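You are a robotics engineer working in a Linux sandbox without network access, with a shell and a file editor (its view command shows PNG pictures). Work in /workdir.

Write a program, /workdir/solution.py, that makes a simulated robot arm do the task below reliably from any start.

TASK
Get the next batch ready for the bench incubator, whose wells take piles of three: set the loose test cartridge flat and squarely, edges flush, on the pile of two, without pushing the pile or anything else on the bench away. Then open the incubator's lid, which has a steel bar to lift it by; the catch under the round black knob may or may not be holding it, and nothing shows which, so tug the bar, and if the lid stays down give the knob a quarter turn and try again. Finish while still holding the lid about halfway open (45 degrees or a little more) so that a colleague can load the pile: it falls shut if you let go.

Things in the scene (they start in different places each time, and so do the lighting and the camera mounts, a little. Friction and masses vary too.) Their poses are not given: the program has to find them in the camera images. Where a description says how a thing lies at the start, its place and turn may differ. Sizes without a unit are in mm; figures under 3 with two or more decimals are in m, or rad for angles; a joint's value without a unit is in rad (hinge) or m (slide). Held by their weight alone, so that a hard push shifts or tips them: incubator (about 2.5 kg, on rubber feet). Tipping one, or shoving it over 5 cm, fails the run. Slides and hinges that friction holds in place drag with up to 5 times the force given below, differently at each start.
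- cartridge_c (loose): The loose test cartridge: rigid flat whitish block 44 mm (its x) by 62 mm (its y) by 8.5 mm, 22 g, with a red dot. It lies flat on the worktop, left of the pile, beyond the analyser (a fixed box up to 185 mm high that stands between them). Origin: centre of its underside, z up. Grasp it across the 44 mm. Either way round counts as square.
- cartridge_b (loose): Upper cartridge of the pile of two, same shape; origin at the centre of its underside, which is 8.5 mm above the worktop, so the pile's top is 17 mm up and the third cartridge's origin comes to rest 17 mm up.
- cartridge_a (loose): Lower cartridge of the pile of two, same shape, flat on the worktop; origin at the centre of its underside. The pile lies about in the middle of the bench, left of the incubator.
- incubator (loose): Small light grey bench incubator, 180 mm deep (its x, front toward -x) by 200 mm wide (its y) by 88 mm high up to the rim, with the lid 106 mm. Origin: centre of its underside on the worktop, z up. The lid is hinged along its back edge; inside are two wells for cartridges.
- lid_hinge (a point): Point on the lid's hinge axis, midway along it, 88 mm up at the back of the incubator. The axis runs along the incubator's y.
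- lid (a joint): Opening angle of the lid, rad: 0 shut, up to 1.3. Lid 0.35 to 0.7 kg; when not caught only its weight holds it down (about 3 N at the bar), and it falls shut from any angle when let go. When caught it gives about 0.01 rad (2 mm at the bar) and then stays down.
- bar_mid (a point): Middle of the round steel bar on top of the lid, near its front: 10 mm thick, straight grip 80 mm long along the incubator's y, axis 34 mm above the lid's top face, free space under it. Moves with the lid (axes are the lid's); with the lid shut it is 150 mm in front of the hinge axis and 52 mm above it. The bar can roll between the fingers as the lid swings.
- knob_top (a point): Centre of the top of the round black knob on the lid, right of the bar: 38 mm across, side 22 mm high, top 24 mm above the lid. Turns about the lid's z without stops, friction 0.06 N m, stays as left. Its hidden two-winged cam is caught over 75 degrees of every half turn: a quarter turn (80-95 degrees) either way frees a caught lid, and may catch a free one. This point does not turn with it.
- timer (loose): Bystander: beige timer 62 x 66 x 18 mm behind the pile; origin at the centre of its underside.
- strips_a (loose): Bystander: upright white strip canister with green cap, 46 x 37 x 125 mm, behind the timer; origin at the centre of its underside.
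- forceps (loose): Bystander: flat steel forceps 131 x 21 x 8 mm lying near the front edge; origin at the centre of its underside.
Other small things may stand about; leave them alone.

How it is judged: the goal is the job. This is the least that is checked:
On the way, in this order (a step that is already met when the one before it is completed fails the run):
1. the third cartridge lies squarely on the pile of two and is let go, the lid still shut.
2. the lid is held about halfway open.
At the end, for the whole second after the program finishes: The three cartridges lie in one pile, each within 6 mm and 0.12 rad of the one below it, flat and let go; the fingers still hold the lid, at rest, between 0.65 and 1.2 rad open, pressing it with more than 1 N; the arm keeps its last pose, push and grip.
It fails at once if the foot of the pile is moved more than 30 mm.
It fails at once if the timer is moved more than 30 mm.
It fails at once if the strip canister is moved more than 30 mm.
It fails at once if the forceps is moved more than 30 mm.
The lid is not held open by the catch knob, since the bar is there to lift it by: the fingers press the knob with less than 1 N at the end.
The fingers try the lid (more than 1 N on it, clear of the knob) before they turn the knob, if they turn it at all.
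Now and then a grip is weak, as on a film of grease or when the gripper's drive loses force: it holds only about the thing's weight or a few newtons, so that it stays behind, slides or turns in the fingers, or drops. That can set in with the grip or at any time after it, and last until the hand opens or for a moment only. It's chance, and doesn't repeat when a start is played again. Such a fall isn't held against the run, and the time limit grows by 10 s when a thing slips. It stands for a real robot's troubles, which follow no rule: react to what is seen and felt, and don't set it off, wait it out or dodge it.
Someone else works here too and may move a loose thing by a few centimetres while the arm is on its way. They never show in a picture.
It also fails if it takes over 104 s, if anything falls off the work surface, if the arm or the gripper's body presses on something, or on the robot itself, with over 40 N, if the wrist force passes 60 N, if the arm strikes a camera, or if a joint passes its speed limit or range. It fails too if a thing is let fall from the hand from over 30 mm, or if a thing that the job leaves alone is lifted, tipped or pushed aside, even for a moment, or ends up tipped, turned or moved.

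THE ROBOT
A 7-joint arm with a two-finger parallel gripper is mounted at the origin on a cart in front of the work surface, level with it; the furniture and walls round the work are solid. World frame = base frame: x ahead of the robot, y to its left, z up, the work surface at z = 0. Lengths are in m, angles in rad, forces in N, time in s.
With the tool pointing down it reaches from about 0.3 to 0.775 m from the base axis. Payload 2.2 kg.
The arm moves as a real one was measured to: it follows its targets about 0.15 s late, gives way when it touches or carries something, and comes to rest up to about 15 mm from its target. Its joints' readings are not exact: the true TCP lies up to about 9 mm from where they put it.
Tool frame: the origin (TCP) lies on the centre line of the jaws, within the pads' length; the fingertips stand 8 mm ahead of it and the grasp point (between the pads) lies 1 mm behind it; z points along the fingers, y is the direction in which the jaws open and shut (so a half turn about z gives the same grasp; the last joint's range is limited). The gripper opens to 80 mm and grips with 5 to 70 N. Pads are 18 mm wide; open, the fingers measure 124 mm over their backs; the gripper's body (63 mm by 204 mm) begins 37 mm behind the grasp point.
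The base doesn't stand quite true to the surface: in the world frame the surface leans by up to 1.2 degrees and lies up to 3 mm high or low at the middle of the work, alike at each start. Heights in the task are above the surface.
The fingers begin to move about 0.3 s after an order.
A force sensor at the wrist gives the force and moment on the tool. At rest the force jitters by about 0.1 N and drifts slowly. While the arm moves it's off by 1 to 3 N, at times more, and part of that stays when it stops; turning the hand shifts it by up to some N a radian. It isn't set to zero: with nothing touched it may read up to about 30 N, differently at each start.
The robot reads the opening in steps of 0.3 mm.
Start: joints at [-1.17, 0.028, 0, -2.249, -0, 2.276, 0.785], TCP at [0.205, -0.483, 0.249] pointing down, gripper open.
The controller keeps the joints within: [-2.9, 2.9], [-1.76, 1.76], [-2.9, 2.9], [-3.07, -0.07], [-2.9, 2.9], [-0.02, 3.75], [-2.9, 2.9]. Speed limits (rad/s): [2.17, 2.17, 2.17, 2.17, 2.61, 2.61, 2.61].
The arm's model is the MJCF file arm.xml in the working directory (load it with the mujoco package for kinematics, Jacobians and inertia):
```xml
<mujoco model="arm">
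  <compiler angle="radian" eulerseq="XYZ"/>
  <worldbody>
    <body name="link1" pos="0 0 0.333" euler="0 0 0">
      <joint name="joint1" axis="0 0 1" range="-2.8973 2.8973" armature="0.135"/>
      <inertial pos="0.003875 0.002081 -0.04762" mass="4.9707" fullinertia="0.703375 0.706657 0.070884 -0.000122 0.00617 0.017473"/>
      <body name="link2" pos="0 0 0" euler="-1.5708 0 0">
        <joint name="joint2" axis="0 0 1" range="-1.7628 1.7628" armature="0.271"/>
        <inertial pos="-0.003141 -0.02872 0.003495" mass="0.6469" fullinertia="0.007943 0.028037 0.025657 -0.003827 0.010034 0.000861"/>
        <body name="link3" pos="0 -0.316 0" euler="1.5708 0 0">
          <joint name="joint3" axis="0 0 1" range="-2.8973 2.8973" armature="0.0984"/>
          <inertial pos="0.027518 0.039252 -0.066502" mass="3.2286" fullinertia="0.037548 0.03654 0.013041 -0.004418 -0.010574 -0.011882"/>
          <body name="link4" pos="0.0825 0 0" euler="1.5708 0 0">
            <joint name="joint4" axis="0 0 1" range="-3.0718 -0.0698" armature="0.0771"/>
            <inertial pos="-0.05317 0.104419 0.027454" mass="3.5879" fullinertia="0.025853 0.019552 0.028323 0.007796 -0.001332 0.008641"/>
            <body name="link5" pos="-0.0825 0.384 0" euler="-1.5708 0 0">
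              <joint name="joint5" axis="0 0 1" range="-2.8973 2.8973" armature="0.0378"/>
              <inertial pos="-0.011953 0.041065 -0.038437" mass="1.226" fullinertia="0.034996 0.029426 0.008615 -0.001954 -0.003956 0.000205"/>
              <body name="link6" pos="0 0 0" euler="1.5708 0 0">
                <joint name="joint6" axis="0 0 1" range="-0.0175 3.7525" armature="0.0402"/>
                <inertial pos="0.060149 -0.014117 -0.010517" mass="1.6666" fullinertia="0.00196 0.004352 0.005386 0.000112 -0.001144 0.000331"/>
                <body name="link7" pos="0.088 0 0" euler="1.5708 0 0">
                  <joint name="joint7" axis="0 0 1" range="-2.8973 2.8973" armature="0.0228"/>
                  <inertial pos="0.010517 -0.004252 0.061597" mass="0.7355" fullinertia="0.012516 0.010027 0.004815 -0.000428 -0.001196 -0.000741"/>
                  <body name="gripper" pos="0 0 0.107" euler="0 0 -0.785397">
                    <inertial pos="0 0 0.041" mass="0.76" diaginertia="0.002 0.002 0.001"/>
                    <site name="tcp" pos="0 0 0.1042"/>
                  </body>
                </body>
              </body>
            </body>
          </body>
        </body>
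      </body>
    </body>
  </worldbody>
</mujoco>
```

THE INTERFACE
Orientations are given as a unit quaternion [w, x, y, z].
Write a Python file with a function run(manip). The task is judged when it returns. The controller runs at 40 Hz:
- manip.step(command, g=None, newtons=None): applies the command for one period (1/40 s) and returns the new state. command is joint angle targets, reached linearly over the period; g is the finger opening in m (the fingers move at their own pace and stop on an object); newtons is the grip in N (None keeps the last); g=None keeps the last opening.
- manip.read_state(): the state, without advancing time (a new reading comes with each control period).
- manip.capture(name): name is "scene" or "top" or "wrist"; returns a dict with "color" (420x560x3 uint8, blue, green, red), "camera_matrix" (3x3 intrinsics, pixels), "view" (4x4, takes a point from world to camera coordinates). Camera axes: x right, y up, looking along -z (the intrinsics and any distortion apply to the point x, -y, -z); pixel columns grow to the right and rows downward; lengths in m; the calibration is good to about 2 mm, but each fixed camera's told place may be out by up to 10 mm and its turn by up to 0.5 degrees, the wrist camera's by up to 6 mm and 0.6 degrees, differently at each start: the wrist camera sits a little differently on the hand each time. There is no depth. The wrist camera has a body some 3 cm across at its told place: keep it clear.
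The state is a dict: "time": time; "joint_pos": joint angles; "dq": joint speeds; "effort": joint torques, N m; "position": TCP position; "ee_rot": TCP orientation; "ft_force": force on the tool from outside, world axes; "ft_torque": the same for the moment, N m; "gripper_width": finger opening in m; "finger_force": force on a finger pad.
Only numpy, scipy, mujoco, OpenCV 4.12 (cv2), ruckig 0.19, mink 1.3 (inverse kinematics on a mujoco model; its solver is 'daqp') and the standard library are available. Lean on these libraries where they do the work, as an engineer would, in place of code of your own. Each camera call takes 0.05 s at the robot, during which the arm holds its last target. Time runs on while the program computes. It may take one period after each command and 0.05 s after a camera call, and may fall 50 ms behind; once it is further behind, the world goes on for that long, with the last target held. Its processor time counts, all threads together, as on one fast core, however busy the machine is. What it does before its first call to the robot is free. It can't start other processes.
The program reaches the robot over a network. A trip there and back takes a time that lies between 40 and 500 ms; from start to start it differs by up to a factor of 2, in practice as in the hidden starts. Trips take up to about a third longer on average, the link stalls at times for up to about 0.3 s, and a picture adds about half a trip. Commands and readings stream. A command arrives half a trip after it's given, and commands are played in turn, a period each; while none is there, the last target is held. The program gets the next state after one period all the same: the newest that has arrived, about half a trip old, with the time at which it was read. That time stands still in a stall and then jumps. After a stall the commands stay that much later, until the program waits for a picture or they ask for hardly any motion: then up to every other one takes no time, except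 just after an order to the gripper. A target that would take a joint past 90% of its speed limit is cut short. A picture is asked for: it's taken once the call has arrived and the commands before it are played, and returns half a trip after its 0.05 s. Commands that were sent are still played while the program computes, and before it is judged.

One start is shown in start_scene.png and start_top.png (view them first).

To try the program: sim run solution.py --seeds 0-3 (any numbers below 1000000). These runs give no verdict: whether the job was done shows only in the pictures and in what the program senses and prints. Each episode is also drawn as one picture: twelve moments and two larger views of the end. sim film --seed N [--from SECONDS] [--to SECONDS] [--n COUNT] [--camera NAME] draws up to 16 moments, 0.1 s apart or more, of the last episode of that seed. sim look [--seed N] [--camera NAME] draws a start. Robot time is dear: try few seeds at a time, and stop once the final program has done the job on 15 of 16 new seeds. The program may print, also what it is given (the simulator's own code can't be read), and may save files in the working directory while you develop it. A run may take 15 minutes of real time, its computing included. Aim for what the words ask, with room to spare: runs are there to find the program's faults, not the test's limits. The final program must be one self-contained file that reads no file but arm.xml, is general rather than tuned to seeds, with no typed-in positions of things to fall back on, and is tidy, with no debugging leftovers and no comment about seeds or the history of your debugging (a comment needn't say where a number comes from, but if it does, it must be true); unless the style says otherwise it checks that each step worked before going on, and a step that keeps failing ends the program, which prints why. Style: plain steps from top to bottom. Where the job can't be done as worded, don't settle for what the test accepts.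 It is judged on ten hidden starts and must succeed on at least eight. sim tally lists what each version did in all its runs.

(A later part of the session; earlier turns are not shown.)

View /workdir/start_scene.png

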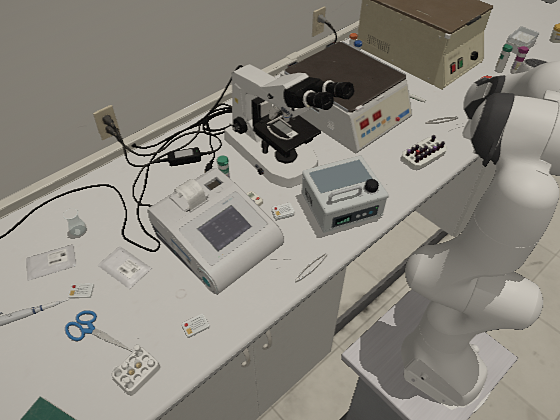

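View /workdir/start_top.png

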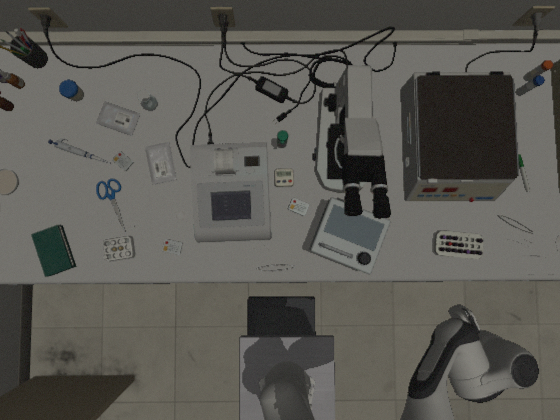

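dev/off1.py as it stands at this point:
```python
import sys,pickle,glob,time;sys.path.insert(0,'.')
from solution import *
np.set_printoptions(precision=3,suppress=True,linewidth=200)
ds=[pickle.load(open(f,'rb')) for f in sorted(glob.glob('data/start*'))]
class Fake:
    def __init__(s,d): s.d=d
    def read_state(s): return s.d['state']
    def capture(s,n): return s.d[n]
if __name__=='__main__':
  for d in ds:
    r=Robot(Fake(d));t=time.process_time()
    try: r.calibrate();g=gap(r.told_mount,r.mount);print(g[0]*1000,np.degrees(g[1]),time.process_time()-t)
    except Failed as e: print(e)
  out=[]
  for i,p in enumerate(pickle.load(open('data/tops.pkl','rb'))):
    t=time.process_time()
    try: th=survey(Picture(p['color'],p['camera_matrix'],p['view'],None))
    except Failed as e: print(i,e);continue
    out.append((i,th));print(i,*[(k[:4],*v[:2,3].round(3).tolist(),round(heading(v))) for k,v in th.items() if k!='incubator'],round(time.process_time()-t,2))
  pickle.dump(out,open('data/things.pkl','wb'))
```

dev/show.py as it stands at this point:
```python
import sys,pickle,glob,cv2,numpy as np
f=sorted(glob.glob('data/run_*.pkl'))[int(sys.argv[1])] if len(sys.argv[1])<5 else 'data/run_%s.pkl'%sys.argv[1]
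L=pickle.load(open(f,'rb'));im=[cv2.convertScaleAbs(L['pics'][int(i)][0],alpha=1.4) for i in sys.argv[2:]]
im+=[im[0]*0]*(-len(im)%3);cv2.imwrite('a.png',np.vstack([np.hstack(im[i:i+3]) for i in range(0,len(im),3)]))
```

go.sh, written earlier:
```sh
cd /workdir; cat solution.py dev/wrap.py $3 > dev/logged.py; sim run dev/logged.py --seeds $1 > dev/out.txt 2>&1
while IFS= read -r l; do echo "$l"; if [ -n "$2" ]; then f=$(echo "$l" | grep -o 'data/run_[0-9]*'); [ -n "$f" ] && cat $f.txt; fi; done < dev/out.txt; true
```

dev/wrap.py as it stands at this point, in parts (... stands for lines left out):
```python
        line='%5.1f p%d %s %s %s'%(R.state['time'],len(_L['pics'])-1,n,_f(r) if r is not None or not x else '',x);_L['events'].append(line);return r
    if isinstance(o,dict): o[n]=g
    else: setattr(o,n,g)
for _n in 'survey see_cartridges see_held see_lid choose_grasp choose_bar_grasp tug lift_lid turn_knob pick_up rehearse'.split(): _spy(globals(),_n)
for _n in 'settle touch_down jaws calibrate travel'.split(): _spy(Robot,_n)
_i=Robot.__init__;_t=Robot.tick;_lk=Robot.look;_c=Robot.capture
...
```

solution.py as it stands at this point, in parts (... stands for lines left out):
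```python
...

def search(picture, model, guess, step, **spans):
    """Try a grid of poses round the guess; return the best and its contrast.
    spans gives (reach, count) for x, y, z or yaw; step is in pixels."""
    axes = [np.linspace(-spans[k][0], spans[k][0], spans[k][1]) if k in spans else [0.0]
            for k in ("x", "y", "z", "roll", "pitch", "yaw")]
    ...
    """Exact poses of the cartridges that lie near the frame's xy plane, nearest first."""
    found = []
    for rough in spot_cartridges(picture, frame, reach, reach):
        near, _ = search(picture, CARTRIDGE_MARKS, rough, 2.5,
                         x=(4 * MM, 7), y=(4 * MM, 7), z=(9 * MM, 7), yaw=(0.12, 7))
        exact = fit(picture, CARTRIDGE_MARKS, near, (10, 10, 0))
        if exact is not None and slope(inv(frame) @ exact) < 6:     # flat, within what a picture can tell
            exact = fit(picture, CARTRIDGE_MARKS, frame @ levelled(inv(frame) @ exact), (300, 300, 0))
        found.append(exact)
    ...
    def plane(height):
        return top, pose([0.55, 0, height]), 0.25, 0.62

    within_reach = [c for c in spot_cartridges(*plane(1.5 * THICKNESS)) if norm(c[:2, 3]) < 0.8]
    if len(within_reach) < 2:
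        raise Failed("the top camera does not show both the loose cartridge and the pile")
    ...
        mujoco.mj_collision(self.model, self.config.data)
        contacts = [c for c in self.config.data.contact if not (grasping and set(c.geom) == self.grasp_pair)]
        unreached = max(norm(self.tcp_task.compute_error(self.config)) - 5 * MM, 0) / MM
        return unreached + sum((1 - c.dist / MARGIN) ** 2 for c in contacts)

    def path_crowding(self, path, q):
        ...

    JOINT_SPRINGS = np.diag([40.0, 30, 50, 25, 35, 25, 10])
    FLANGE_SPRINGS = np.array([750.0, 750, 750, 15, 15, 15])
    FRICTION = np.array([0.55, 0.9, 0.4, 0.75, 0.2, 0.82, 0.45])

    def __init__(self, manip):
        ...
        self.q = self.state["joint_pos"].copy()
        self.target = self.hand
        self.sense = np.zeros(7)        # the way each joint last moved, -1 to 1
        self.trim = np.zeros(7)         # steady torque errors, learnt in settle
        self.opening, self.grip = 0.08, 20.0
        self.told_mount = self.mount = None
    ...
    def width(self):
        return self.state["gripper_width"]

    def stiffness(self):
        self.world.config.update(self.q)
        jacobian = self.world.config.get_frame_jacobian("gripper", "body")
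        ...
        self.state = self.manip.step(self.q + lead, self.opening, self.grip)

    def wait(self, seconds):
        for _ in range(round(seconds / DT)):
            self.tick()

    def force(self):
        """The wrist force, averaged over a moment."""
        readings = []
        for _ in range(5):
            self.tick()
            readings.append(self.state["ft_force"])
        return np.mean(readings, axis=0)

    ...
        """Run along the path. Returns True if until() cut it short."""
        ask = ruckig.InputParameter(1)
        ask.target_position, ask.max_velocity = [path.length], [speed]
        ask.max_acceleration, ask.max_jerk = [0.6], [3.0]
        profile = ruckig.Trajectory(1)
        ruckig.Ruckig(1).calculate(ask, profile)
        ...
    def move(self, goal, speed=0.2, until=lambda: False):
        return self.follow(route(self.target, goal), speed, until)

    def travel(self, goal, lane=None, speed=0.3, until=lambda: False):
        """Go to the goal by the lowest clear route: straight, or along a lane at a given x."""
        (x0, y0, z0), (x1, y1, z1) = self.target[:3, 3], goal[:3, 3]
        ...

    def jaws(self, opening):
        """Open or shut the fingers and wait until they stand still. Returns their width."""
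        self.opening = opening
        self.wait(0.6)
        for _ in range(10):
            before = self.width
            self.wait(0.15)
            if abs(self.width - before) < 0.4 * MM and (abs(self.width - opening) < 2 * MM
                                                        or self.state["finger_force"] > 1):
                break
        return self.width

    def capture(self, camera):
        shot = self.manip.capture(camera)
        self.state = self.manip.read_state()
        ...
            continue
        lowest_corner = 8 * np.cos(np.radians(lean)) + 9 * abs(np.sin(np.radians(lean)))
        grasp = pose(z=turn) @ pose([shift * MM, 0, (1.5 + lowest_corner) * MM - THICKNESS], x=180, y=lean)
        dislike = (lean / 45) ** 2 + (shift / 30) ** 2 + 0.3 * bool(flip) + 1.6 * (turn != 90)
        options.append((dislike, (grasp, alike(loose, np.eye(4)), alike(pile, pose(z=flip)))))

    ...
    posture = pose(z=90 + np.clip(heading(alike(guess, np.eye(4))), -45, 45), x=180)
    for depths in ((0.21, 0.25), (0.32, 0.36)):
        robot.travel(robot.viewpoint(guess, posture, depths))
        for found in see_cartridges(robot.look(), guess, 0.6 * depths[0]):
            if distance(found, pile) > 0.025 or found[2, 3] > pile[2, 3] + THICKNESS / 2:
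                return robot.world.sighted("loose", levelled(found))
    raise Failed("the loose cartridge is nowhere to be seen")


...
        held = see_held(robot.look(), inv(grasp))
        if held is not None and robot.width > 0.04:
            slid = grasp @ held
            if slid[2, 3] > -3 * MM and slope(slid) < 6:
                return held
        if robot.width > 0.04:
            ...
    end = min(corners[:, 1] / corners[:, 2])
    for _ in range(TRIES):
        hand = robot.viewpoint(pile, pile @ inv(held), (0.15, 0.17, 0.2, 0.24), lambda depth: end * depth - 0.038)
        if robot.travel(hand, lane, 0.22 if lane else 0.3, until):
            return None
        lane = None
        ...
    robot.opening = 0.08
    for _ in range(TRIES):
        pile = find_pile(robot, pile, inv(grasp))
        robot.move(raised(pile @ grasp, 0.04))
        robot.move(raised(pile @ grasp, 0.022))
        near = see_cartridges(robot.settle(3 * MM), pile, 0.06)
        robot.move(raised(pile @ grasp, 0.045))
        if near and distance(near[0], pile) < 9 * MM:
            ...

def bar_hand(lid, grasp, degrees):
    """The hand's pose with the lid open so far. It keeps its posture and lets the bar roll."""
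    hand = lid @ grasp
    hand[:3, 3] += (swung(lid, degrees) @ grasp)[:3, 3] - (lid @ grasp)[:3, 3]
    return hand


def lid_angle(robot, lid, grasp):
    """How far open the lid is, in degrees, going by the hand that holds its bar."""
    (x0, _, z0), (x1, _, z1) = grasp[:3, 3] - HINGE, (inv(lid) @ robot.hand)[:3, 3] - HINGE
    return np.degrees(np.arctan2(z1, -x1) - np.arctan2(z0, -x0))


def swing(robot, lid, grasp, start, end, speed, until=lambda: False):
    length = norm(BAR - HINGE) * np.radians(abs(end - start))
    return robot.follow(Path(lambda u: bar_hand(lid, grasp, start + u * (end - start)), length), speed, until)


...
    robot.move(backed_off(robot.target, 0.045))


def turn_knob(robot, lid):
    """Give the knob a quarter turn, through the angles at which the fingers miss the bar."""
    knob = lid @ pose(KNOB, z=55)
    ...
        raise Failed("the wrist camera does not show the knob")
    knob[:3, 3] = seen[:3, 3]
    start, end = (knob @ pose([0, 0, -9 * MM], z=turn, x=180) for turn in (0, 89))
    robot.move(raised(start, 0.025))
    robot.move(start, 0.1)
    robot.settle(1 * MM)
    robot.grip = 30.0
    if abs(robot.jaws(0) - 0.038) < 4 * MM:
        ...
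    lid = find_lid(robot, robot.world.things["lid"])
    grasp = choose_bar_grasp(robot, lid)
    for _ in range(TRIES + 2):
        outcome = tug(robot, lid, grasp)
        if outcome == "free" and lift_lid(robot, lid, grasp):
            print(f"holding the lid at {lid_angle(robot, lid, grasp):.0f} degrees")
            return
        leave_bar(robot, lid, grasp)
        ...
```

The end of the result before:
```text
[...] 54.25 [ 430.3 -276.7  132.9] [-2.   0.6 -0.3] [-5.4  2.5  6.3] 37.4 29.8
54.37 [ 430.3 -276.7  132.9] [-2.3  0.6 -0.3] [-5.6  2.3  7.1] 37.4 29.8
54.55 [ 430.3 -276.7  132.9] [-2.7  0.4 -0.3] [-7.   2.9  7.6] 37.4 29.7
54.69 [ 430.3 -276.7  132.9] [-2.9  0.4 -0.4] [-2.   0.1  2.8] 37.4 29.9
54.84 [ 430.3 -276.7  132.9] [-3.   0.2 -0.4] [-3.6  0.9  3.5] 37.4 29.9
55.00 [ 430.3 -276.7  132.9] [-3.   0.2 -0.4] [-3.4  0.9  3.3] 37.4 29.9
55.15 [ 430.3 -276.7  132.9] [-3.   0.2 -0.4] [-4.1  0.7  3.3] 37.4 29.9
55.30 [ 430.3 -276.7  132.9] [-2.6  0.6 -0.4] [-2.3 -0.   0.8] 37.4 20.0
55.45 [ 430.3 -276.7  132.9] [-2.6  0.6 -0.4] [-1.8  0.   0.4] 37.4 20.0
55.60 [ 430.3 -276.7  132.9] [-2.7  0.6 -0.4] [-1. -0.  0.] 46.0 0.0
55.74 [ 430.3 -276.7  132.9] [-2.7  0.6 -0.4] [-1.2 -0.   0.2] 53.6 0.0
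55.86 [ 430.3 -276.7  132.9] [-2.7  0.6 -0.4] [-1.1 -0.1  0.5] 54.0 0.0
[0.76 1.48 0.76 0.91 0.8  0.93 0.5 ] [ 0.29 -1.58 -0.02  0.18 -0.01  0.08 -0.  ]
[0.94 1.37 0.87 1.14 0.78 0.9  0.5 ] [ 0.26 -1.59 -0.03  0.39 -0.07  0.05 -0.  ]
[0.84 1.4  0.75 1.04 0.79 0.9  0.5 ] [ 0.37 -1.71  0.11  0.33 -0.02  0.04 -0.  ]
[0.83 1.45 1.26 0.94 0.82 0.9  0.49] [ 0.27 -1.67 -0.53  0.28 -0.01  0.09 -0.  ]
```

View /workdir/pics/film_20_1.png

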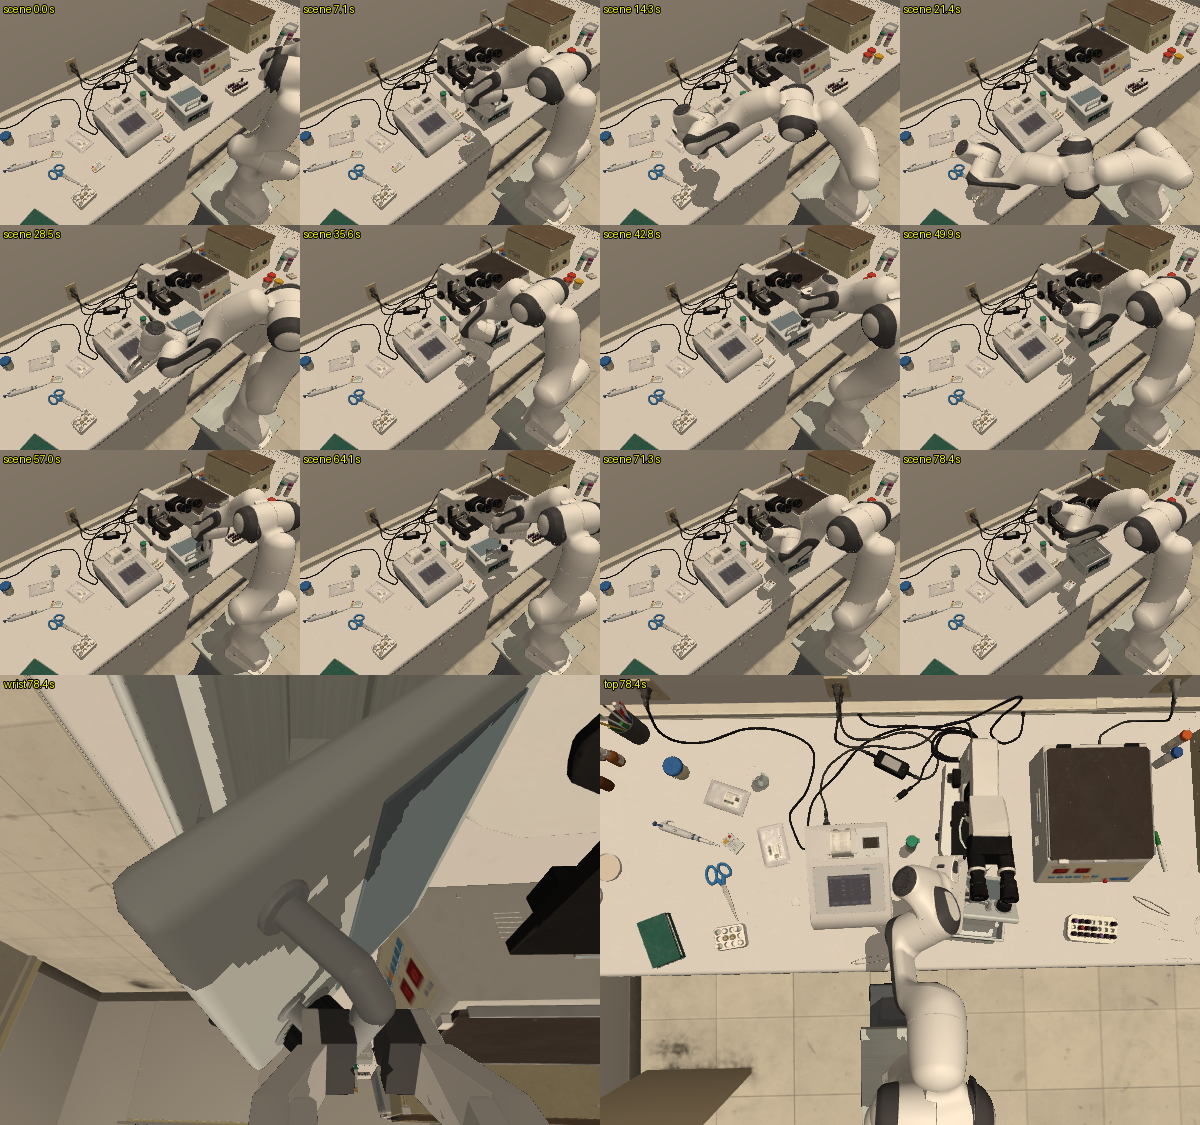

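```bash
cd /workdir; cat > dev/an7.py <<'E'
import sys;sys.path.insert(0,'dev')
from off1 import *
for f,far,near in (('1799220983124',19,(21,28)),('1799220974329',15,(16,22)),('1799220972945',16,(19,26))):
    L=pickle.load(open('data/run_%s.pkl'%f,'rb'));th=survey(Picture(*L['pics'][1]));lid=levelled(see_lid(Picture(*L['pics'][far]),th['lid']))
    q=np.array([s[0]['joint_pos'] for s in L['states']]);print(q.min(0),q.max(0))
    for i in near:
        n,c=search(Picture(*L['pics'][i]),LID_MARKS,lid,2,x=(.008,33),y=(.008,9));print((inv(lid)@n)[:3,3]*1000,c)
ims=[]
for z in (.02,.03,.04,.05):
    row=[]
    for n in('top','scene'):
        X,Y=np.meshgrid(np.arange(.55,.38,-.0005),np.arange(.66,.46,-.0005),indexing='ij');c=ds[0][n]
        im=cv2.convertScaleAbs(sample(c['color'],project(Picture(0,c['camera_matrix'],c['view'],0),np.dstack([X,Y,X*0+z]))),alpha=1.3);im[::40,::4]=(0,0,255);im[::4,::40]=(0,0,255);row.append(im)
    ims.append(np.vstack(row))
cv2.imwrite('b.png',np.hstack(ims))
E
python3 dev/an7.py; python3 dev/show.py 1799220983124 21 22 25 6 13 17
```

View /workdir/a.png

View /workdir/b.png

```text
[-1.17  -0.337 -0.9   -2.752 -0.971  1.841 -2.118] [ 1.266  1.341  0.048 -1.087  0.782  2.751  2.823]
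[1. 8. 0.] 0.12332711
[0. 8. 0.] 0.119059175
[-1.17  -0.221 -0.016 -2.792 -0.445  2.229 -1.919] [ 0.768  0.711  0.013 -1.895  0.866  3.041  0.785]
[-5.5 -6.   0. ] 0.1467859
[-5. -6.  0.] 0.15252586
[-1.17   0.022 -0.018 -2.781 -0.012  2.276 -2.173] [ 0.804  0.872  0.013 -1.591  0.156  2.87   0.785]
[1. 4. 0.] 0.1366884
[1. 4. 0.] 0.14194486
```

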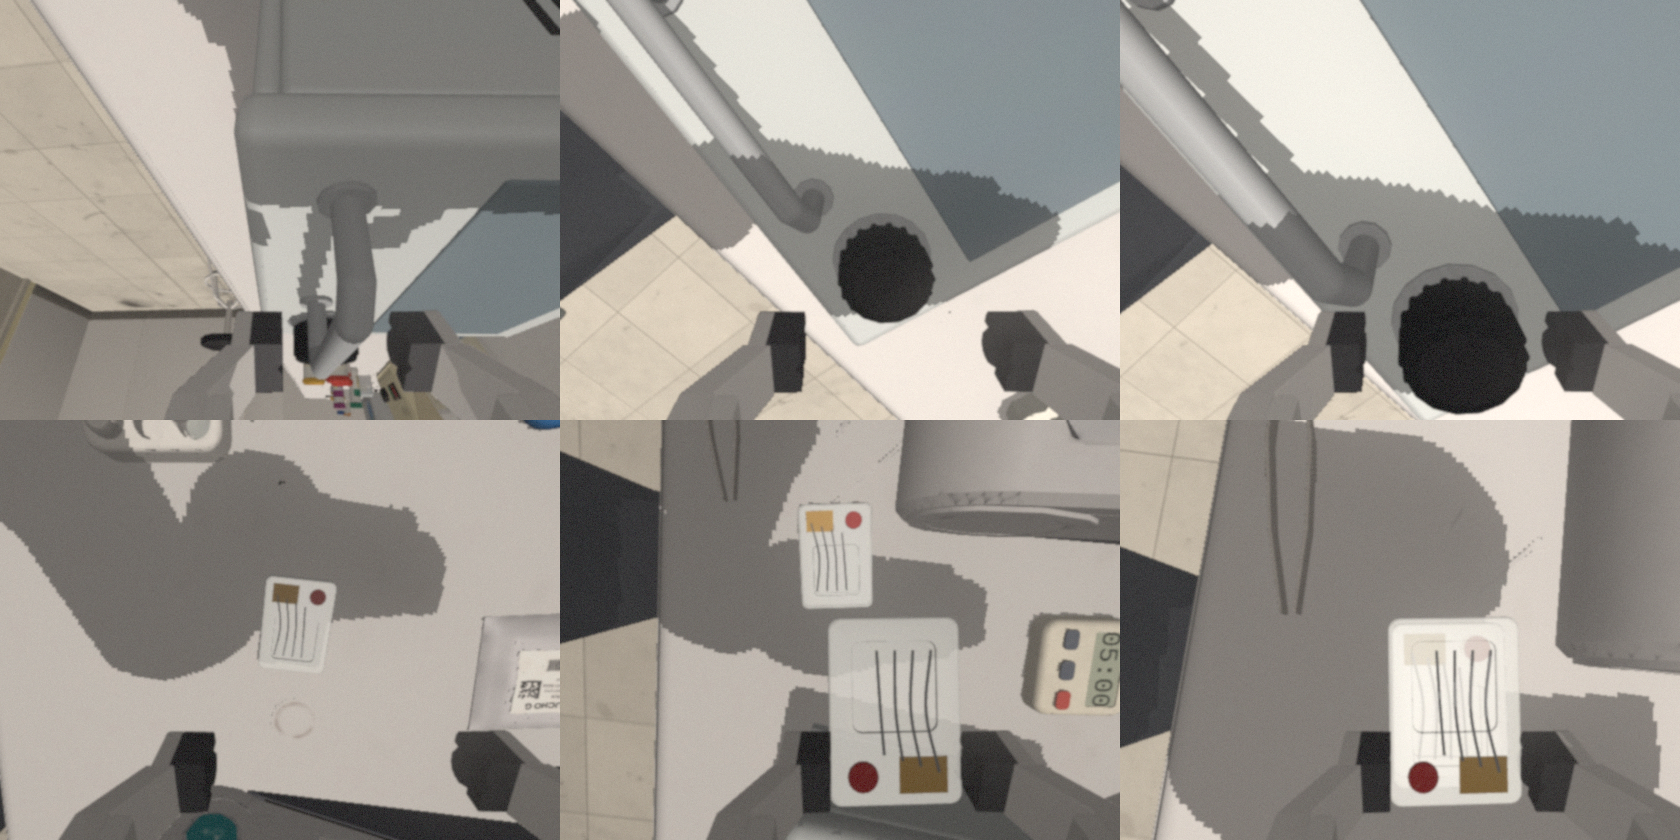

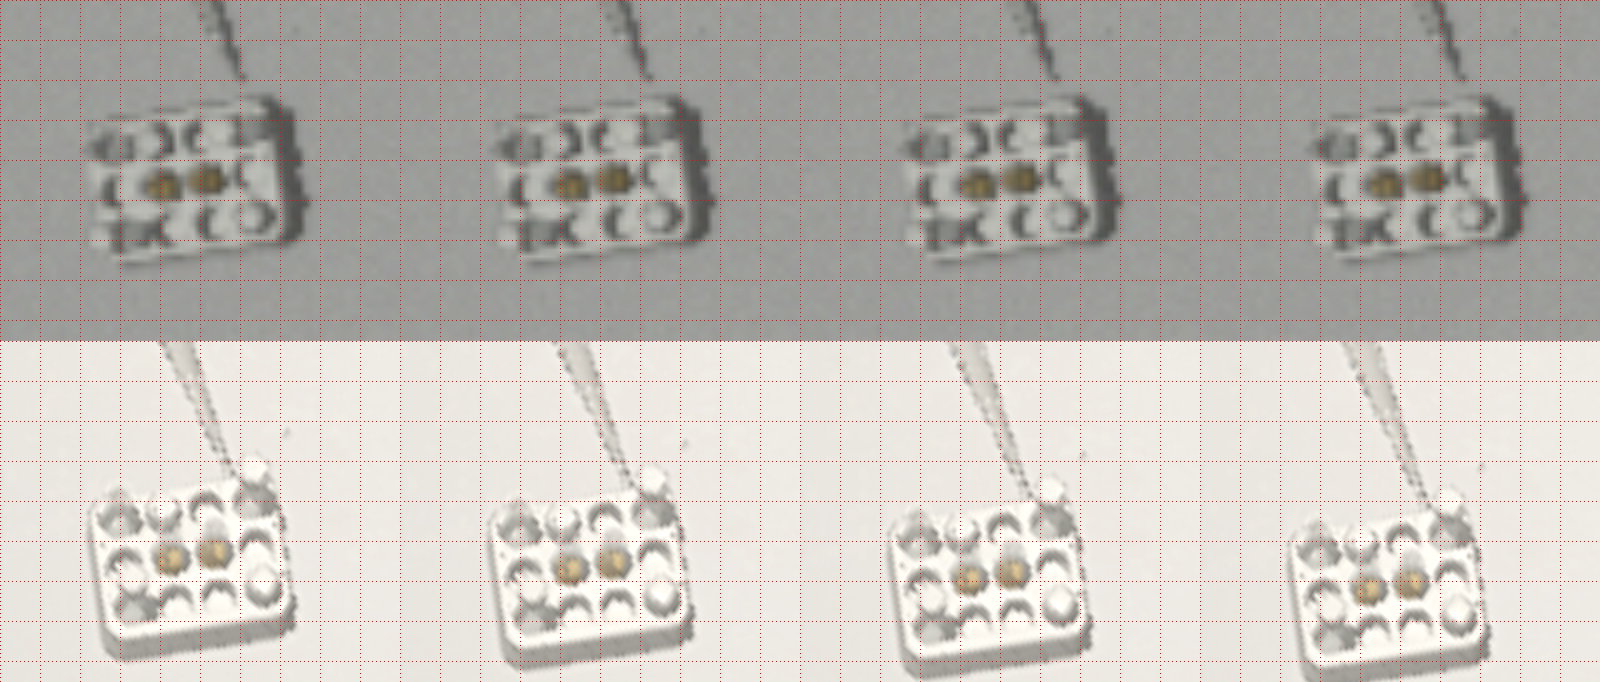

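```bash
cd /workdir; python3 - <<'E'
s=open('/workdir/solution.py').read()
def rep(a,b,n=1):
    global s
    assert s.count(a)==n,(s.count(a),a)
    s=s.replace(a,b)
rep("FRICTION = np.array([0.55, 0.9, 0.4, 0.75, 0.2, 0.82, 0.45])","FRICTION = np.array([0.72, 1.15, 0.7, 0.88, 0.74, 0.86, 0.47])\n    SAG = np.array([0.05, -1.6, -0.2, 0.45, 0, 0.05, 0.07])")
rep("self.trim = np.zeros(7)         # steady torque errors, learnt in settle","self.trim = self.SAG.copy()     # steady torque errors, refined in settle")
rep("        return unreached + sum(","        elbow_swing = (self.config.q[2] / 0.4) ** 2\n        return unreached + elbow_swing + sum(")
rep('''        for _ in range(round(seconds / DT)):
            self.tick()
''','''        """Hold still for so long by the robot's own clock, which outlasts a stall of the link."""
        end = self.state["time"] + seconds
        while self.state["time"] < end:
            self.tick()
''')
rep("[0.6], [3.0]","[0.8], [4.0]")
rep('''            self.tick()
            if until():
''','''            if speed < 0.03:
                self.wait(DT / 5)   # feeling the way: no step without a fresh reading
            else:
                self.tick()
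            if until():
''')
rep("lane=None, speed=0.3, until","lane=None, speed=0.35, until");rep("0.22 if lane else 0.3","0.22 if lane else 0.35")
a=s.index('        self.opening = opening\n');b=s.index('    def capture')
s=s[:a]+'''        self.opening = opening
        start, deadline = self.width, self.state["time"] + 2
        while self.state["time"] < deadline:
            before = self.width
            self.wait(0.12)
            begun = abs(self.width - start) > 1 * MM or abs(self.width - opening) < 2 * MM
            if begun and abs(self.width - before) < 0.4 * MM:
                break
        return self.width

'''+s[b:]
rep('''        near, _ = search(picture, CARTRIDGE_MARKS, rough, 2.5,
                         x=(4 * MM, 7), y=(4 * MM, 7), z=(9 * MM, 7), yaw=(0.12, 7))
        exact = fit(picture, CARTRIDGE_MARKS, near, (10, 10, 0))
''','''        for tilts in ({}, {"roll": (0.45, 5), "pitch": (0.45, 5)}):
            count = 4 if tilts else 7
            near, _ = search(picture, CARTRIDGE_MARKS, rough, 2.5, x=(4 * MM, count), y=(4 * MM, count),
                             z=(9 * MM, count), yaw=(0.12, count), **tilts)
            exact = fit(picture, CARTRIDGE_MARKS, near, (10, 10, 0))
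            if exact is not None:
                break
''')
rep("spans gives (reach, count) for x, y, z or yaw; step is in pixels.","spans gives (reach, count) for x, y, z, roll, pitch or yaw; step is in pixels.")
rep('''        for found in see_cartridges(robot.look(), guess, 0.6 * depths[0]):
            if distance(found, pile) > 0.025 or found[2, 3] > pile[2, 3] + THICKNESS / 2:
                return robot.world.sighted("loose", levelled(found))
''','''        picture = robot.look()
        for level in (-THICKNESS, THICKNESS):       # on the worktop, or on the pile
            for found in see_cartridges(picture, pose([*guess[:2, 3], pile[2, 3] + level]), 0.6 * depths[0]):
                is_pile = distance(found, pile) < 0.025 and found[2, 3] < pile[2, 3] + THICKNESS / 2
                if not is_pile and norm(found[:2, 3]) < REACH:
                    return robot.world.sighted("loose", levelled(found))
''')
rep("norm(c[:2, 3]) < 0.8]","norm(c[:2, 3]) < REACH]");rep("TRIES = 4\n","TRIES = 4\nREACH = 0.8\n")
rep("dislike = (lean / 45) ** 2 +","dislike = (lean / (45 if lean > 0 else 35)) ** 2 +")
rep("slid[2, 3] > -3 * MM and slope(slid) < 6:","slid[2, 3] > -2.5 * MM and slope(slid) < 6 and robot.gripping:")
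rep('''    def stiffness(self):''','''    @property
    def gripping(self):
        return self.state["finger_force"] > self.grip / 4

    def stiffness(self):''')
a=s.index('def tug(');b=s.index('def turn_knob')
s=s[:a]+'''def reach_for_bar(robot, lid, grasp):
    """Put the open jaws round the bar. Returns the lid's pose as corrected by a closer look."""
    robot.opening = 0.036
    robot.travel(backed_off(lid @ grasp, 0.045))
    seen, clearness = search(robot.look(0.2), LID_MARKS, lid, 2, x=(9 * MM, 37), y=(9 * MM, 10))
    if clearness > 0.06:
        lid = lid @ pose([(inv(lid) @ seen)[0, 3], 0, 0])
    robot.move(lid @ grasp, 0.1)
    robot.settle(1.5 * MM)
    return lid


def tug(robot, lid, grasp):
    """Grip the bar and pull, less hard than would tip the incubator. Returns "free", "caught" or "slipped"."""
    rest = robot.force()
    if abs(robot.jaws(0) - 0.01) > 3 * MM:
        return "slipped"
    opening_way = lid[:3, :3] @ np.cross((0, 1, 0), BAR - HINGE) / norm(BAR - HINGE)
    shut = lid_angle(robot.hand, lid, grasp)

    def pull(force):
        return (rest - force) @ opening_way

    def risen():
        return lid_angle(robot.hand, lid, grasp) - shut > 2.5

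    for _ in range(TRIES):
        swing(robot, lid, grasp, 12, 0.009, lambda: risen() or pull(robot.state["ft_force"]) > 8)
        if not risen():
            robot.wait(0.3)
        if robot.width < 6 * MM:
            break
        if risen():
            return "free"
        if pull(robot.force()) > 8:
            return "caught"
    return "slipped"


def lift_lid(robot, lid, grasp):
    """Swing the lid open and hold it. Returns whether the fingers still have the bar."""
    def lost():
        return not 8 * MM < robot.width < 13 * MM

    aim = OPEN_ANGLE + 1.5      # the arm gives way by about that much
    for _ in range(3):
        swing(robot, lid, grasp, aim, 0.06, lost)
        robot.wait(0.7)
        short = OPEN_ANGLE - lid_angle(robot.hand, lid, grasp)
        if lost() or abs(short) < 1:
            break
        aim += np.clip(short, -4, 4)
    robot.wait(0.3)
    return not lost() and robot.gripping and 46 < lid_angle(robot.hand, lid, grasp) < 58


def leave_bar(robot, lid, grasp):
    """Let go of the bar and draw back, having lowered the lid if it is still held."""
    def lost():
        return robot.width < 6 * MM

    if not lost():
        swing(robot, lid, grasp, 0, 0.06, lost)
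    robot.jaws(0.036)
    robot.move(backed_off(robot.target, 0.045))


'''+s[b:]
rep('''def lid_angle(robot, lid, grasp):
    """How far open the lid is, in degrees, going by the hand that holds its bar."""
    (x0, _, z0), (x1, _, z1) = grasp[:3, 3] - HINGE, (inv(lid) @ robot.hand)[:3, 3] - HINGE
''','''def lid_angle(hand, lid, grasp):
    """How far open the lid is, in degrees, going by the hand that holds its bar."""
    (x0, _, z0), (x1, _, z1) = BAR - HINGE, (inv(lid) @ hand @ inv(grasp) @ pose(BAR))[:3, 3] - HINGE
''')
rep('''    hand = lid @ grasp
    hand[:3, 3] += (swung(lid, degrees) @ grasp)[:3, 3] - (lid @ grasp)[:3, 3]
    return hand
''','''    return pose(gap(lid @ pose(BAR), swung(lid, degrees) @ pose(BAR))[0]) @ lid @ grasp
''')
rep('''def swing(robot, lid, grasp, start, end, speed, until=lambda: False):
    length = norm(BAR - HINGE) * np.radians(abs(end - start))
''','''def swing(robot, lid, grasp, end, speed, until):
    """Move the hand along the bar's arc to the given angle."""
    start = lid_angle(robot.target, lid, grasp)
    length = norm(BAR - HINGE) * np.radians(abs(end - start)) + 1e-6
''')
rep('''        outcome = tug(robot, lid, grasp)
        if outcome == "free" and lift_lid(robot, lid, grasp):
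            print(f"holding the lid at {lid_angle(robot, lid, grasp):.0f} degrees")''','''        lid = reach_for_bar(robot, lid, grasp)
        outcome = tug(robot, lid, grasp)
        if outcome == "free" and lift_lid(robot, lid, grasp):
            print(f"holding the lid at {lid_angle(robot.hand, lid, grasp):.0f} degrees")''')
rep('''    robot.move(raised(start, 0.025))
    robot.move(start, 0.1)
    robot.settle(1 * MM)''','''    robot.follow(route(robot.target, start, [raised(start, 0.035)[:3, 3]]), 0.1)
    robot.settle(1.2 * MM)''')
rep('''        robot.move(raised(pile @ grasp, 0.04))
        robot.move(raised(pile @ grasp, 0.022))
''','''        robot.follow(route(robot.target, raised(pile @ grasp, 0.022), [raised(pile @ grasp, 0.05)[:3, 3]]), 0.2)
''')
open('/workdir/solution.py','w').write(s)
E
sed -i "s/pick_up rehearse'/pick_up rehearse reach_for_bar'/" dev/wrap.py; python3 dev/off1.py | head -15;  bash dev/go.sh 6-9 v | grep -v "travel\|see_held\|jaws 0.05\|jaws 0.036"
```

```text
[ 4.039 -1.257  1.061] [-0.     0.     0.639] 0.05444411799999993
[2.9   4.204 0.504] [0.    0.    0.212] 0.04997538199999996
[ 4.93  -1.421 -0.715] [ 0.     0.    -0.493] 0.038366740000000066
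[ 0.218 -0.     1.808] [0.   0.   0.27] 0.039888212000000145
[-3.252 -1.86  -3.289] [ 0.     0.    -0.301] 0.04030171099999991
[-0.172  0.48  -5.316] [0.    0.    0.465] 0.04236417400000003
[ 0.574 -1.515  3.701] [-0.     0.     0.329] 0.039172156000000014
[0.434 2.036 0.979] [0.    0.    0.243] 0.03842407800000003
[ 0.73  -2.399  1.215] [ 0.     0.    -0.008] 0.03973344000000001
[1.785 1.493 1.115] [ 0.     0.    -0.489] 0.041343721999999916
[ 4.482  4.151 -3.353] [0.    0.    0.403] 0.04087534700000006
[ 5.15  -2.103 -1.796] [ 0.     0.    -0.453] 0.04032130300000003
[-1.363  0.432  2.905] [-0.     0.     0.129] 0.04058091000000008
[ 0.602 -3.255  2.396] [ 0.     0.    -0.275] 0.041643545999999976
0 ('loos', 0.494, 0.396, 10) ('pile', 0.426, 0.012, 0) ('lid', 0.487, -0.242, -30) ('anal', 0.592, 0.18, 0) ('micr', 0.534, -0.19, 0) ('cani', 0.696, -0.006, 0) 0.37
seed 6: ran (90.73 s, 1.7 s of it while the program computed)
  peaks (forces smoothed over 0.04 s; joint_speed as a share of its limit): {'wrist_N': 13.18, 'joint_speed': 0.62}
  printed:
    cartridge set down: off by [-0.3  2.8  0.2] mm, 0.2 degrees
    cartridge set down: off by [ 0.  -0.8  0.5] mm, -0.2 degrees
    the lid is caught; turning the knob
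    holding the lid at 48 degrees
    log data/run_1799221267768
  0.1 p0 calibrate  [[-1.5  1.8 -3.3] [-0.   0.1 -0.3]]
  0.4 p1 survey loose[[542.  362.    8.5] [ 0.  0. 40.]] pile[[506. -66.  17.] [0. 0. 0.]] lid[[ 525.9 -245.3  106. ] [ 0.   0.  -6.3]] 
  0.4 p1 choose_grasp [[ 0. 16.  1.] [180.   0.  90.]] [[542.  362.    8.5] [ 0.  0. 40.]] [[506. -66.  17.] [0. 0. 0.]] 
  4.6 p2 see_cartridges [[512.2 -66.8  23.4] [ 0.  -0.   2.3]] 
  7.5 p5 settle  err [ 0.7 -0.3 -1.1] [-1.2  1.4  0.8] F [-6.1  7.5  1.4] w 79.9 ff 0.0 trim [ 0.  -1.2 -0.4  0.5 -0.   0.1  0. ]
  7.5 p5 see_cartridges [[511.9 -63.4  25.4] [-0.  -0.   2.8]] 
  8.1 p5 rehearse [[-0.1  3.4  2.1] [0.  0.  0.5]] 
 11.3 p6 see_cartridges [[553.  363.7  11.7] [ 0.   0.  37.2]] 
 11.3 p6 choose_grasp [[ 0. 16.  1.] [180.   0.  90.]] [[553.  363.7  11.7] [ 0.   0.  37.2]] [[512.2 -66.8  23.4] [0.  0.  2.3]] 
 14.5 p9 settle  err [-0.5 -0.2 -1.1] [-1.   0.8  0. ] F [ 0.9 -0.1 -0.1] w 61.9 ff 0.0 trim [-0.2 -1.5 -0.4  0.7 -0.1  0.   0.1]
 14.5 p9 see_cartridges [[550.5 366.6  14.2] [-0.  -0.  37.5]] 
 16.4 p11 settle  err [-0.2 -0.7  0.1] [-1.2  1.9 -1.2] F [-0.  -0.2 -0. ] w 61.9 ff 0.0 trim [-0.4 -2.2 -0.7  0.5 -0.1 -0.1  0.1]
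 17.7 p11 touch_down False err [-1.  -1.3  0.9] [-2.3  3.3 -1.3] F [-0.2  0.  -0.1] w 61.9 ff 0.0
 18.5 p11 jaws 0.0436 err [-0.6 -1.   1. ] [-1.9  2.7 -1.3] F [-0.2  0.1 -0.2] w 43.6 ff 20.0
 19.7 p12 see_cartridges [[548.4 365.8  34.4] [-0.   0.4 38.2]] 
 19.7 p12 pick_up [[-15.    0.1   1.7] [180.    0.   89.2]] 
 23.9 p13 see_cartridges [[512.1 -64.   23.7] [ 0.  -0.   2.4]] 
 25.4 p14 see_cartridges [[509.9 -63.6  60.4] [-0.6  0.3  3. ]] 
 28.0 p17 settle  err [-0.1  0.3 -0.1] [ 1.6 -0.2  0. ] F [-1.   0.5 -0.3] w 43.6 ff 20.0 trim [ 0.  -2.3 -0.   0.6  0.1  0.2  0. ]
 28.0 p17 see_cartridges [[511.7 -60.4  42.2] [ 0.  -0.1  2.9]] 
 29.7 p17 touch_down False err [-0.5  0.3  1.5] [1.6 0.  0.5] F [ 0.2 -0.  -0.1] w 43.6 ff 20.0
 30.7 p17 touch_down True err [-0.4  0.2  3.7] [ 1.5 -0.4  0.5] F [-0.3 -0.   2.3] w 43.6 ff 20.0
 33.6 p18 see_cartridges [[511.7 -61.2  32.5] [-0.  -0.   2.6]] 
 35.2 p19 see_cartridges [[511.6 -64.5  33.7] [-0.  -0.   2.7]] 
 39.0 p23 settle  err [-0.6  0.1  0.7] [-0.2 -0.4 -0. ] F [-0.1 -0.   0.1] w 61.9 ff 0.0 trim [ 0.2 -1.8 -0.2  0.5 -0.   0.1  0.1]
 39.0 p23 see_cartridges [[511.6 -61.2  33.8] [-0.  -0.   2.8]] 
 41.6 p26 settle  err [ 0.4  0.  -0.2] [-0.3  0.8 -0.2] F [ 0.1 -0.2 -0. ] w 61.9 ff 0.0 trim [-0.  -1.5 -0.2  0.5  0.   0.   0.1]
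 42.8 p26 touch_down False err [ 0.2  0.  -0.6] [-0.2  1.9 -0.2] F [0.6 0.2 0.2] w 61.9 ff 0.0
 43.8 p26 jaws 0.0436 err [ 0.6  0.  -0.4] [-0.3  1.2 -0.2] F [0.5 0.  0.1] w 43.6 ff 20.0
 44.9 p27 see_cartridges [[510.  -60.3  55.6] [-0.   0.1  2.5]] 
 44.9 p27 pick_up [[-15.2  -0.1   0.6] [180.    0.   90.2]] 
 46.4 p28 see_cartridges [[512.3 -67.4  23. ] [0.  0.  2.2]] 
 47.8 p29 see_cartridges [[510.7 -63.9  55.7] [0.  0.2 2.7]] 
 51.0 p33 settle  err [-0.3 -0.  -0.1] [-0.1  1.2  0.7] F [ 0.4  0.4 -0.2] w 43.6 ff 20.0 trim [ 0.2 -1.6 -0.2  0.5  0.   0.1  0.1]
 51.0 p33 see_cartridges [[511.7 -64.1  41.4] [-0.   0.   2.8]] 
 52.7 p33 touch_down True err [-0.2  0.   1.9] [-0.1  0.7 -0.7] F [-0.6 -0.2  2. ] w 43.6 ff 20.0
 55.5 p34 see_cartridges [[512.3 -68.2  32. ] [0. 0. 2.]] 
 58.2 p35 see_lid [[ 528.1 -248.7  116.6] [-1.4 -0.2 -6.7]] 
 58.2 p35 choose_bar_grasp [[-58.9   9.7  32.4] [167.4 -37.3  97.7]] 
 63.6 p40 settle  err [ 1.  -0.6  0.7] [-1.5 -2.   0.7] F [-0.2  0.5 -0.5] w 36.0 ff 0.0 trim [ 0.3 -1.9 -0.   0.9  0.1  0.   0.1]
 63.6 p40 reach_for_bar [[ 521.1 -247.9  116.6] [ 0.   0.  -6.7]] 
 64.7 p40 jaws 0.0093 err [ 1.7 -0.7  0.9] [ 0.6 -3.2 -1. ] F [0.2 0.  0.2] w 9.3 ff 20.0
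 66.8 p40 tug caught err [ -2.7  -0.2 -10.4] [-7.2 11.2  2.6] F [-1.1  0.3 -9.7] w 9.3 ff 20.0
 73.8 p44 settle  err [ 0.1 -0.3 -0.3] [ 0.5  0.2 -0.8] F [-0.7  0.8  1.1] w 59.9 ff 0.0 trim [ 0.1 -1.4  0.   0.6 -0.   0.   0.1]
 74.8 p44 jaws 0.0374 err [-0.  -0.1 -0.3] [ 0.6  0.7 -0.5] F [-7.2  4.7  6.1] w 37.4 ff 30.0
 78.5 p44 turn_knob None 
 83.1 p48 settle  err [ 0.2 -0.4 -0.5] [ 0.9 -0.1 -0.7] F [ 0.8 -0.1 -0.9] w 36.0 ff 0.0 trim [ 0.1 -1.4  0.   0.6  0.2 -0.   0.1]
 83.1 p48 reach_for_bar [[ 520.1 -247.8  116.6] [ 0.   0.  -6.7]] 
 84.1 p48 jaws 0.0093 err [ 2.8 -0.9 -0.1] [-1.3 -5.1 -4.8] F [-3.7  1.7  4.2] w 9.3 ff 20.0
 86.0 p48 tug free err [-1.2 -0.3 -9. ] [-2.6  5.7 -0.9] F [ 0.2 -0.  -5.7] w 9.3 ff 20.0
 89.3 p48 lift_lid True err [-5.2  0.3  0.7] [3.7 9.1 4.2] F [-4.6 -0.1  1.6] w 9.0 ff 20.0
seed 7: ran (49.88 s, 1.02 s of it while the program computed)
  peaks (forces smoothed over 0.04 s; joint_speed as a share of its limit): {'wrist_N': 6.65, 'joint_speed': 0.63}
  printed:
    cartridge set down: off by [-0.1  0.1  1.7] mm, -0.2 degrees
    holding the lid at 48 degrees
    log data/run_1799221223083
  0.2 p0 calibrate  [[ 2.   0.8 -0.7] [-0.   0.1 -0.2]]
  0.4 p1 survey loose[[386.  362.    8.5] [ 0.  0. 10.]] pile[[558. -34.  17.] [ 0.  0. 30.]] lid[[ 520.2 -209.5  106. ] [  0.    0.  -28.6]] 
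  0.4 p1 choose_grasp [[ -0. -16.   1.] [180.   0.  90.]] [[386.  362.    8.5] [ 0.  0. 10.]] [[558. -34.  17.] [   0.    0. -150.]] 
  3.8 p2 see_cartridges [[560.5 -36.4  24.8] [-0.  -0.  26.8]] 
  6.9 p5 settle  err [ 0.5  0.7 -1.7] [-0.8  0.4 -0.3] F [ 1.5 -6.6  0.9] w 79.9 ff 0.0 trim [ 0.1 -1.3 -0.1  0.8 -0.   0.3  0. ]
  6.9 p5 see_cartridges [[559.1 -36.5  24.8] [-0.   0.  26.6]] 
  7.5 p5 rehearse [[ 1.3 -0.6  0. ] [ 0.   0.  -0.2]] 
 11.1 p6 see_cartridges [[391.9 364.8  10.9] [0.  0.  6.6]] 
 15.0 p10 settle  err [-0.5 -0.4  0.6] [ 0.1 -0.2 -0.4] F [-1.5 -1.9 -0.3] w 61.9 ff 0.0 trim [-0.3 -1.7 -0.3  0.3  0.  -0.   0.1]
 15.0 p10 see_cartridges [[389.2 367.   12.6] [-0.  -0.   6.7]] 
 17.6 p13 settle  err [0.2 0.2 0.1] [-0.  -0.1 -0.1] F [0.2 0.3 0.1] w 61.9 ff 0.0 trim [-0.2 -1.5 -0.5  0.4  0.  -0.1  0.1]
 18.9 p13 touch_down False err [ 0.2 -0.1 -0.3] [-1.5  1.4 -0.3] F [0.3 0.2 0.5] w 61.9 ff 0.0
 19.8 p13 jaws 0.0436 err [ 0.4  0.1 -0.1] [-1.1  0.9 -0.3] F [-0.1  0.  -0.1] w 43.6 ff 20.0
 21.0 p14 see_cartridges [[387.7 366.8  34.4] [-0.1  0.1  7.5]] 
 21.0 p14 pick_up [[16.8 -0.3  0.6] [180.    0.   89.2]] 
 25.5 p15 see_cartridges [[560.6 -36.6  24.2] [-0.  -0.  26.7]] 
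 27.0 p16 see_cartridges [[558.2 -39.8  54.6] [   0.1   -0.5 -153.7]] 
 29.7 p19 settle  err [0.1 0.2 0.1] [ 1.5  0.9 -0. ] F [ 1.8  1.  -0.1] w 43.6 ff 20.0 trim [ 0.  -1.8  0.1  0.7 -0.   0.2  0. ]
 29.7 p19 see_cartridges [[559.2 -36.6  40.8] [  -0.1   -0.1 -153.5]] 
 31.4 p19 touch_down True err [0.4 0.3 3.3] [ 1.4 -2.   0.1] F [-0.5  0.1  3. ] w 43.6 ff 20.0
 34.3 p20 see_cartridges [[560.7 -36.6  34.4] [   0.     0.  -153.5]] 
 37.0 p21 see_lid [[ 521.5 -218.8  113.4] [ -0.2  -1.7 -26.4]] 
 37.0 p21 choose_bar_grasp [[-58.9   9.7  32.4] [167.4 -37.3  97.7]] 
 42.0 p25 settle  err [-0.8  0.7 -0.9] [0.4 1.8 0.9] F [-2.  -1.  -0.5] w 36.0 ff 0.0 trim [ 0.2 -1.3  0.   0.3  0.1 -0.1  0.1]
 42.0 p25 reach_for_bar [[ 514.8 -215.4  113.4] [  0.    0.  -26.4]] 
 43.0 p25 jaws 0.0093 err [-0.3  0.3 -0.8] [-0.8  0.7 -1.6] F [-1.  -0.3  2. ] w 9.3 ff 20.0
 45.2 p25 tug free err [-3.6  1.9 -9.3] [-0.3 11.6 -1.8] F [-0.9  0.3 -4.9] w 9.3 ff 20.1
 48.4 p25 lift_lid True err [-5.7  1.   2. ] [5.4 6.6 0.5] F [-5.4  0.2  3.5] w 9.3 ff 19.9
seed 8: ran (46.1 s, 1.05 s of it while the program computed)
  peaks (forces smoothed over 0.04 s; joint_speed as a share of its limit): {'wrist_N': 7.03, 'joint_speed': 0.62}; upsets: ['cartridge_c was moved 16 mm at 9.0 s']
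  printed:
    cartridge set down: off by [-1.8  0.4  0.8] mm, -0.3 degrees
    holding the lid at 47 degrees
    log data/run_1799221212084
  0.2 p0 calibrate  [[ 1.5  2.  -0.5] [-0.  -0.2  0.5]]
  0.5 p1 survey loose[[440.  432.    8.5] [ 0.  0. 30.]] pile[[528. -16.  17.] [0. 0. 0.]] lid[[ 468.4 -204.7  106. ] [  0.    0.  -11.4]] 
  0.5 p1 choose_grasp [[0.  8.  3.8] [180. -22.  90.]] [[440.  432.    8.5] [ 0.  0. 30.]] [[528. -16.  17.] [0. 0. 0.]] 
  4.7 p2 see_cartridges [[537.2 -18.2  20.8] [0. 0. 4.]] 
  6.6 p3 settle  err [ 1.5 -0.3 -1.9] [-0.7  0.5  1.2] F [3.1 3.5 7.1] w 79.9 ff 0.0 trim [ 0.1 -1.6 -0.2  0.5  0.   0.1  0.1]
  6.6 p3 see_cartridges [[534.5 -16.3  23.1] [-0.  -0.   3.9]] 
  7.2 p3 rehearse [[-2.6  2.   2.2] [ 0.   0.  -0.1]] 
 10.3 p4 see_cartridges [[457.1 450.6  11.3] [-0.  -0.  30.5]] 
 13.6 p7 settle  err [-0.4 -0.5  0.5] [-0.8  0.4  0.6] F [-0.3  0.6 -0.2] w 61.9 ff 0.0 trim [-0.2 -1.9 -0.5  0.5  0.1  0.   0.1]
 13.6 p7 see_cartridges [[455.  449.3  12. ] [-0.  -0.  30.4]] 
 15.6 p9 settle  err [-0.4 -0.2  0.2] [-0.4  0.   0.5] F [-0.2  0.2  0.1] w 61.9 ff 0.0 trim [-0.3 -2.1 -0.5  0.4  0.1 -0.   0.1]
 16.9 p9 touch_down False err [-0.8 -1.1  0.5] [-1.1  3.   0.1] F [-0.2 -0.1 -0. ] w 61.9 ff 0.0
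 17.9 p9 jaws 0.0433 err [-0.5 -0.7  0.8] [-0.4  2.3 -0.1] F [-0.3 -0.2 -0.1] w 43.3 ff 20.0
 19.1 p10 see_cartridges [[452.8 449.2  32.5] [ 0.1  0.1 30.6]] 
 19.1 p10 pick_up [[-8.1 -0.1  1.5] [158.   -0.1  89.8]] 
 23.4 p11 see_cartridges [[536.2 -17.5  21. ] [0. 0. 4.]] 
 25.2 p12 see_cartridges [[530.3 -16.5  55.9] [-0.2  0.1  3.8]] 
 26.6 p13 settle  err [-0.1 -0.4 -0. ] [ 2.1  0.5 -0.7] F [ 0.4 -1.  -0.2] w 43.3 ff 20.0 trim [-0.3 -2.1 -0.5  0.4  0.1 -0.   0.1]
 26.6 p13 see_cartridges [[533.4 -16.   39.7] [0.1 0.  3.9]] 
 28.2 p13 touch_down False err [-1.1 -0.2  1.9] [ 3.9  1.6 -1.1] F [-0.3  0.   0.7] w 43.3 ff 20.0
 29.3 p13 touch_down True err [-1.  -0.1  5. ] [ 5.8  0.5 -1.9] F [-0.9 -0.8  3.8] w 43.3 ff 20.0
 32.3 p14 see_cartridges [[534.5 -17.1  30.3] [0.  0.  3.7]] 
 34.9 p15 see_lid [[ 475.5 -207.   116.6] [ -1.3  -1.  -10.2]] 
 34.9 p15 choose_bar_grasp [[-59.2   9.7  32.4] [180. -38.  90.]] 
 38.5 p17 settle  err [-1.3  0.6 -0.4] [-1.7  0.3 -0.4] F [ 0.  -0.9  0.4] w 36.0 ff 0.0 trim [-0.3 -2.1 -0.5  0.4  0.1 -0.   0.1]
 38.5 p17 reach_for_bar [[ 468.6 -205.7  116.6] [  0.    0.  -10.2]] 
 39.5 p17 jaws 0.0093 err [ 1.4  0.  -0.4] [-6.9 -6.6 -7.2] F [-0.6 -0.2  1.6] w 9.3 ff 20.0
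 41.3 p17 tug free err [-1.8  0.5 -7.8] [-5.   2.4 -3.3] F [ 1.5  0.6 -6.2] w 9.3 ff 20.0
 44.7 p17 lift_lid True err [-6.3  0.5  0.4] [-0.4  7.6  2.9] F [-4.2 -0.4  1. ] w 9.0 ff 19.9
seed 9: ran (30.98 s, 0.7 s of it while the program computed)
  peaks (forces smoothed over 0.04 s; joint_speed as a share of its limit): {'wrist_N': 2.86, 'joint_speed': 0.61}; upsets: ['cartridge_c was moved 22 mm at 10.9 s']
  printed:
    the hand has no room across the 44 mm; gripping across the 62 mm
    stopped: the pile is nowhere to be seen
    log data/run_1799221194261
  0.2 p0 calibrate  [[-2.4  1.1 -0.9] [ 0. -0.  0.]]
  0.5 p1 survey loose[[548.  480.    8.5] [ 0.  0. 30.]] pile[[450.  24.  17.] [ 0.  0. 20.]] lid[[ 543.4 -239.1  106. ] [  0.    0.  -11.4]] 
  0.5 p1 choose_grasp [[-8.  0.  1.] [180.   0. 180.]] [[548.  480.    8.5] [ 0.  0. 30.]] [[450.  24.  17.] [ 0.  0. 20.]] 
  5.5 p2 see_cartridges [[445.4  17.3  24.1] [-0.  -0.  23.1]] 
  8.6 p5 settle  err [ 1.1 -0.6 -1.9] [-0.8  3.2 -0.1] F [-5.9 -3.4 -6. ] w 79.9 ff 0.0 trim [-0.2 -1.2 -0.5  0.8  0.   0.2  0.1]
  8.6 p5 see_cartridges [[444.   18.3  24.4] [-0.  -0.  23.5]] 
  9.2 p5 rehearse [[-0.9  1.5  0.4] [0.  0.  0.4]] 
 12.5 p6 see_cartridges [[524.4 464.2  10.6] [ 0.   0.  25.5]] 
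 16.5 p9 settle  err [0.2 0.  0.2] [ 1.1 -1.5  0.5] F [ 0.1 -0.1  0.2] w 79.9 ff 0.0 trim [-0.4 -2.3 -0.4  1.  -0.   0.4  0. ]
 16.5 p9 see_cartridges [[521.1 465.4  14.5] [-0.  -0.  26.4]] 
 18.6 p11 settle  err [-0.1 -0.1 -0.3] [-1.2  1.   0.4] F [ 0.2 -0.1 -0.1] w 79.9 ff 0.0 trim [-0.4 -2.4 -0.4  0.8 -0.   0.2  0. ]
 19.8 p11 touch_down False err [-1.1 -1.   0.4] [-2.7  2.5  0.3] F [0.2 0.1 0.1] w 79.9 ff 0.0
 20.8 p11 jaws 0.0616 err [-0.7 -0.7  0.8] [-2.   1.7  0.3] F [-0.1 -0.2 -0.1] w 61.6 ff 20.0
 22.0 p12 see_cartridges [[520.8 464.7  35.5] [-0.1  0.2 27. ]] 
 22.0 p12 pick_up [[-8.5 -0.1  1.4] [180.    0.  179.4]] 
 25.7 p13 see_cartridges  
 26.9 p14 see_cartridges  
 28.2 p15 see_cartridges  
 29.5 p16 see_cartridges [[445.7  15.7  22.9] [-0.   0.  22.8]] 
seed 6 drawn, picture: /workdir/pics/film_24_6.png
seed 7 drawn, picture: /workdir/pics/film_24_7.png
seed 8 drawn, picture: /workdir/pics/film_24_8.png
seed 9 drawn, picture: /workdir/pics/film_24_9.png
4 run
```

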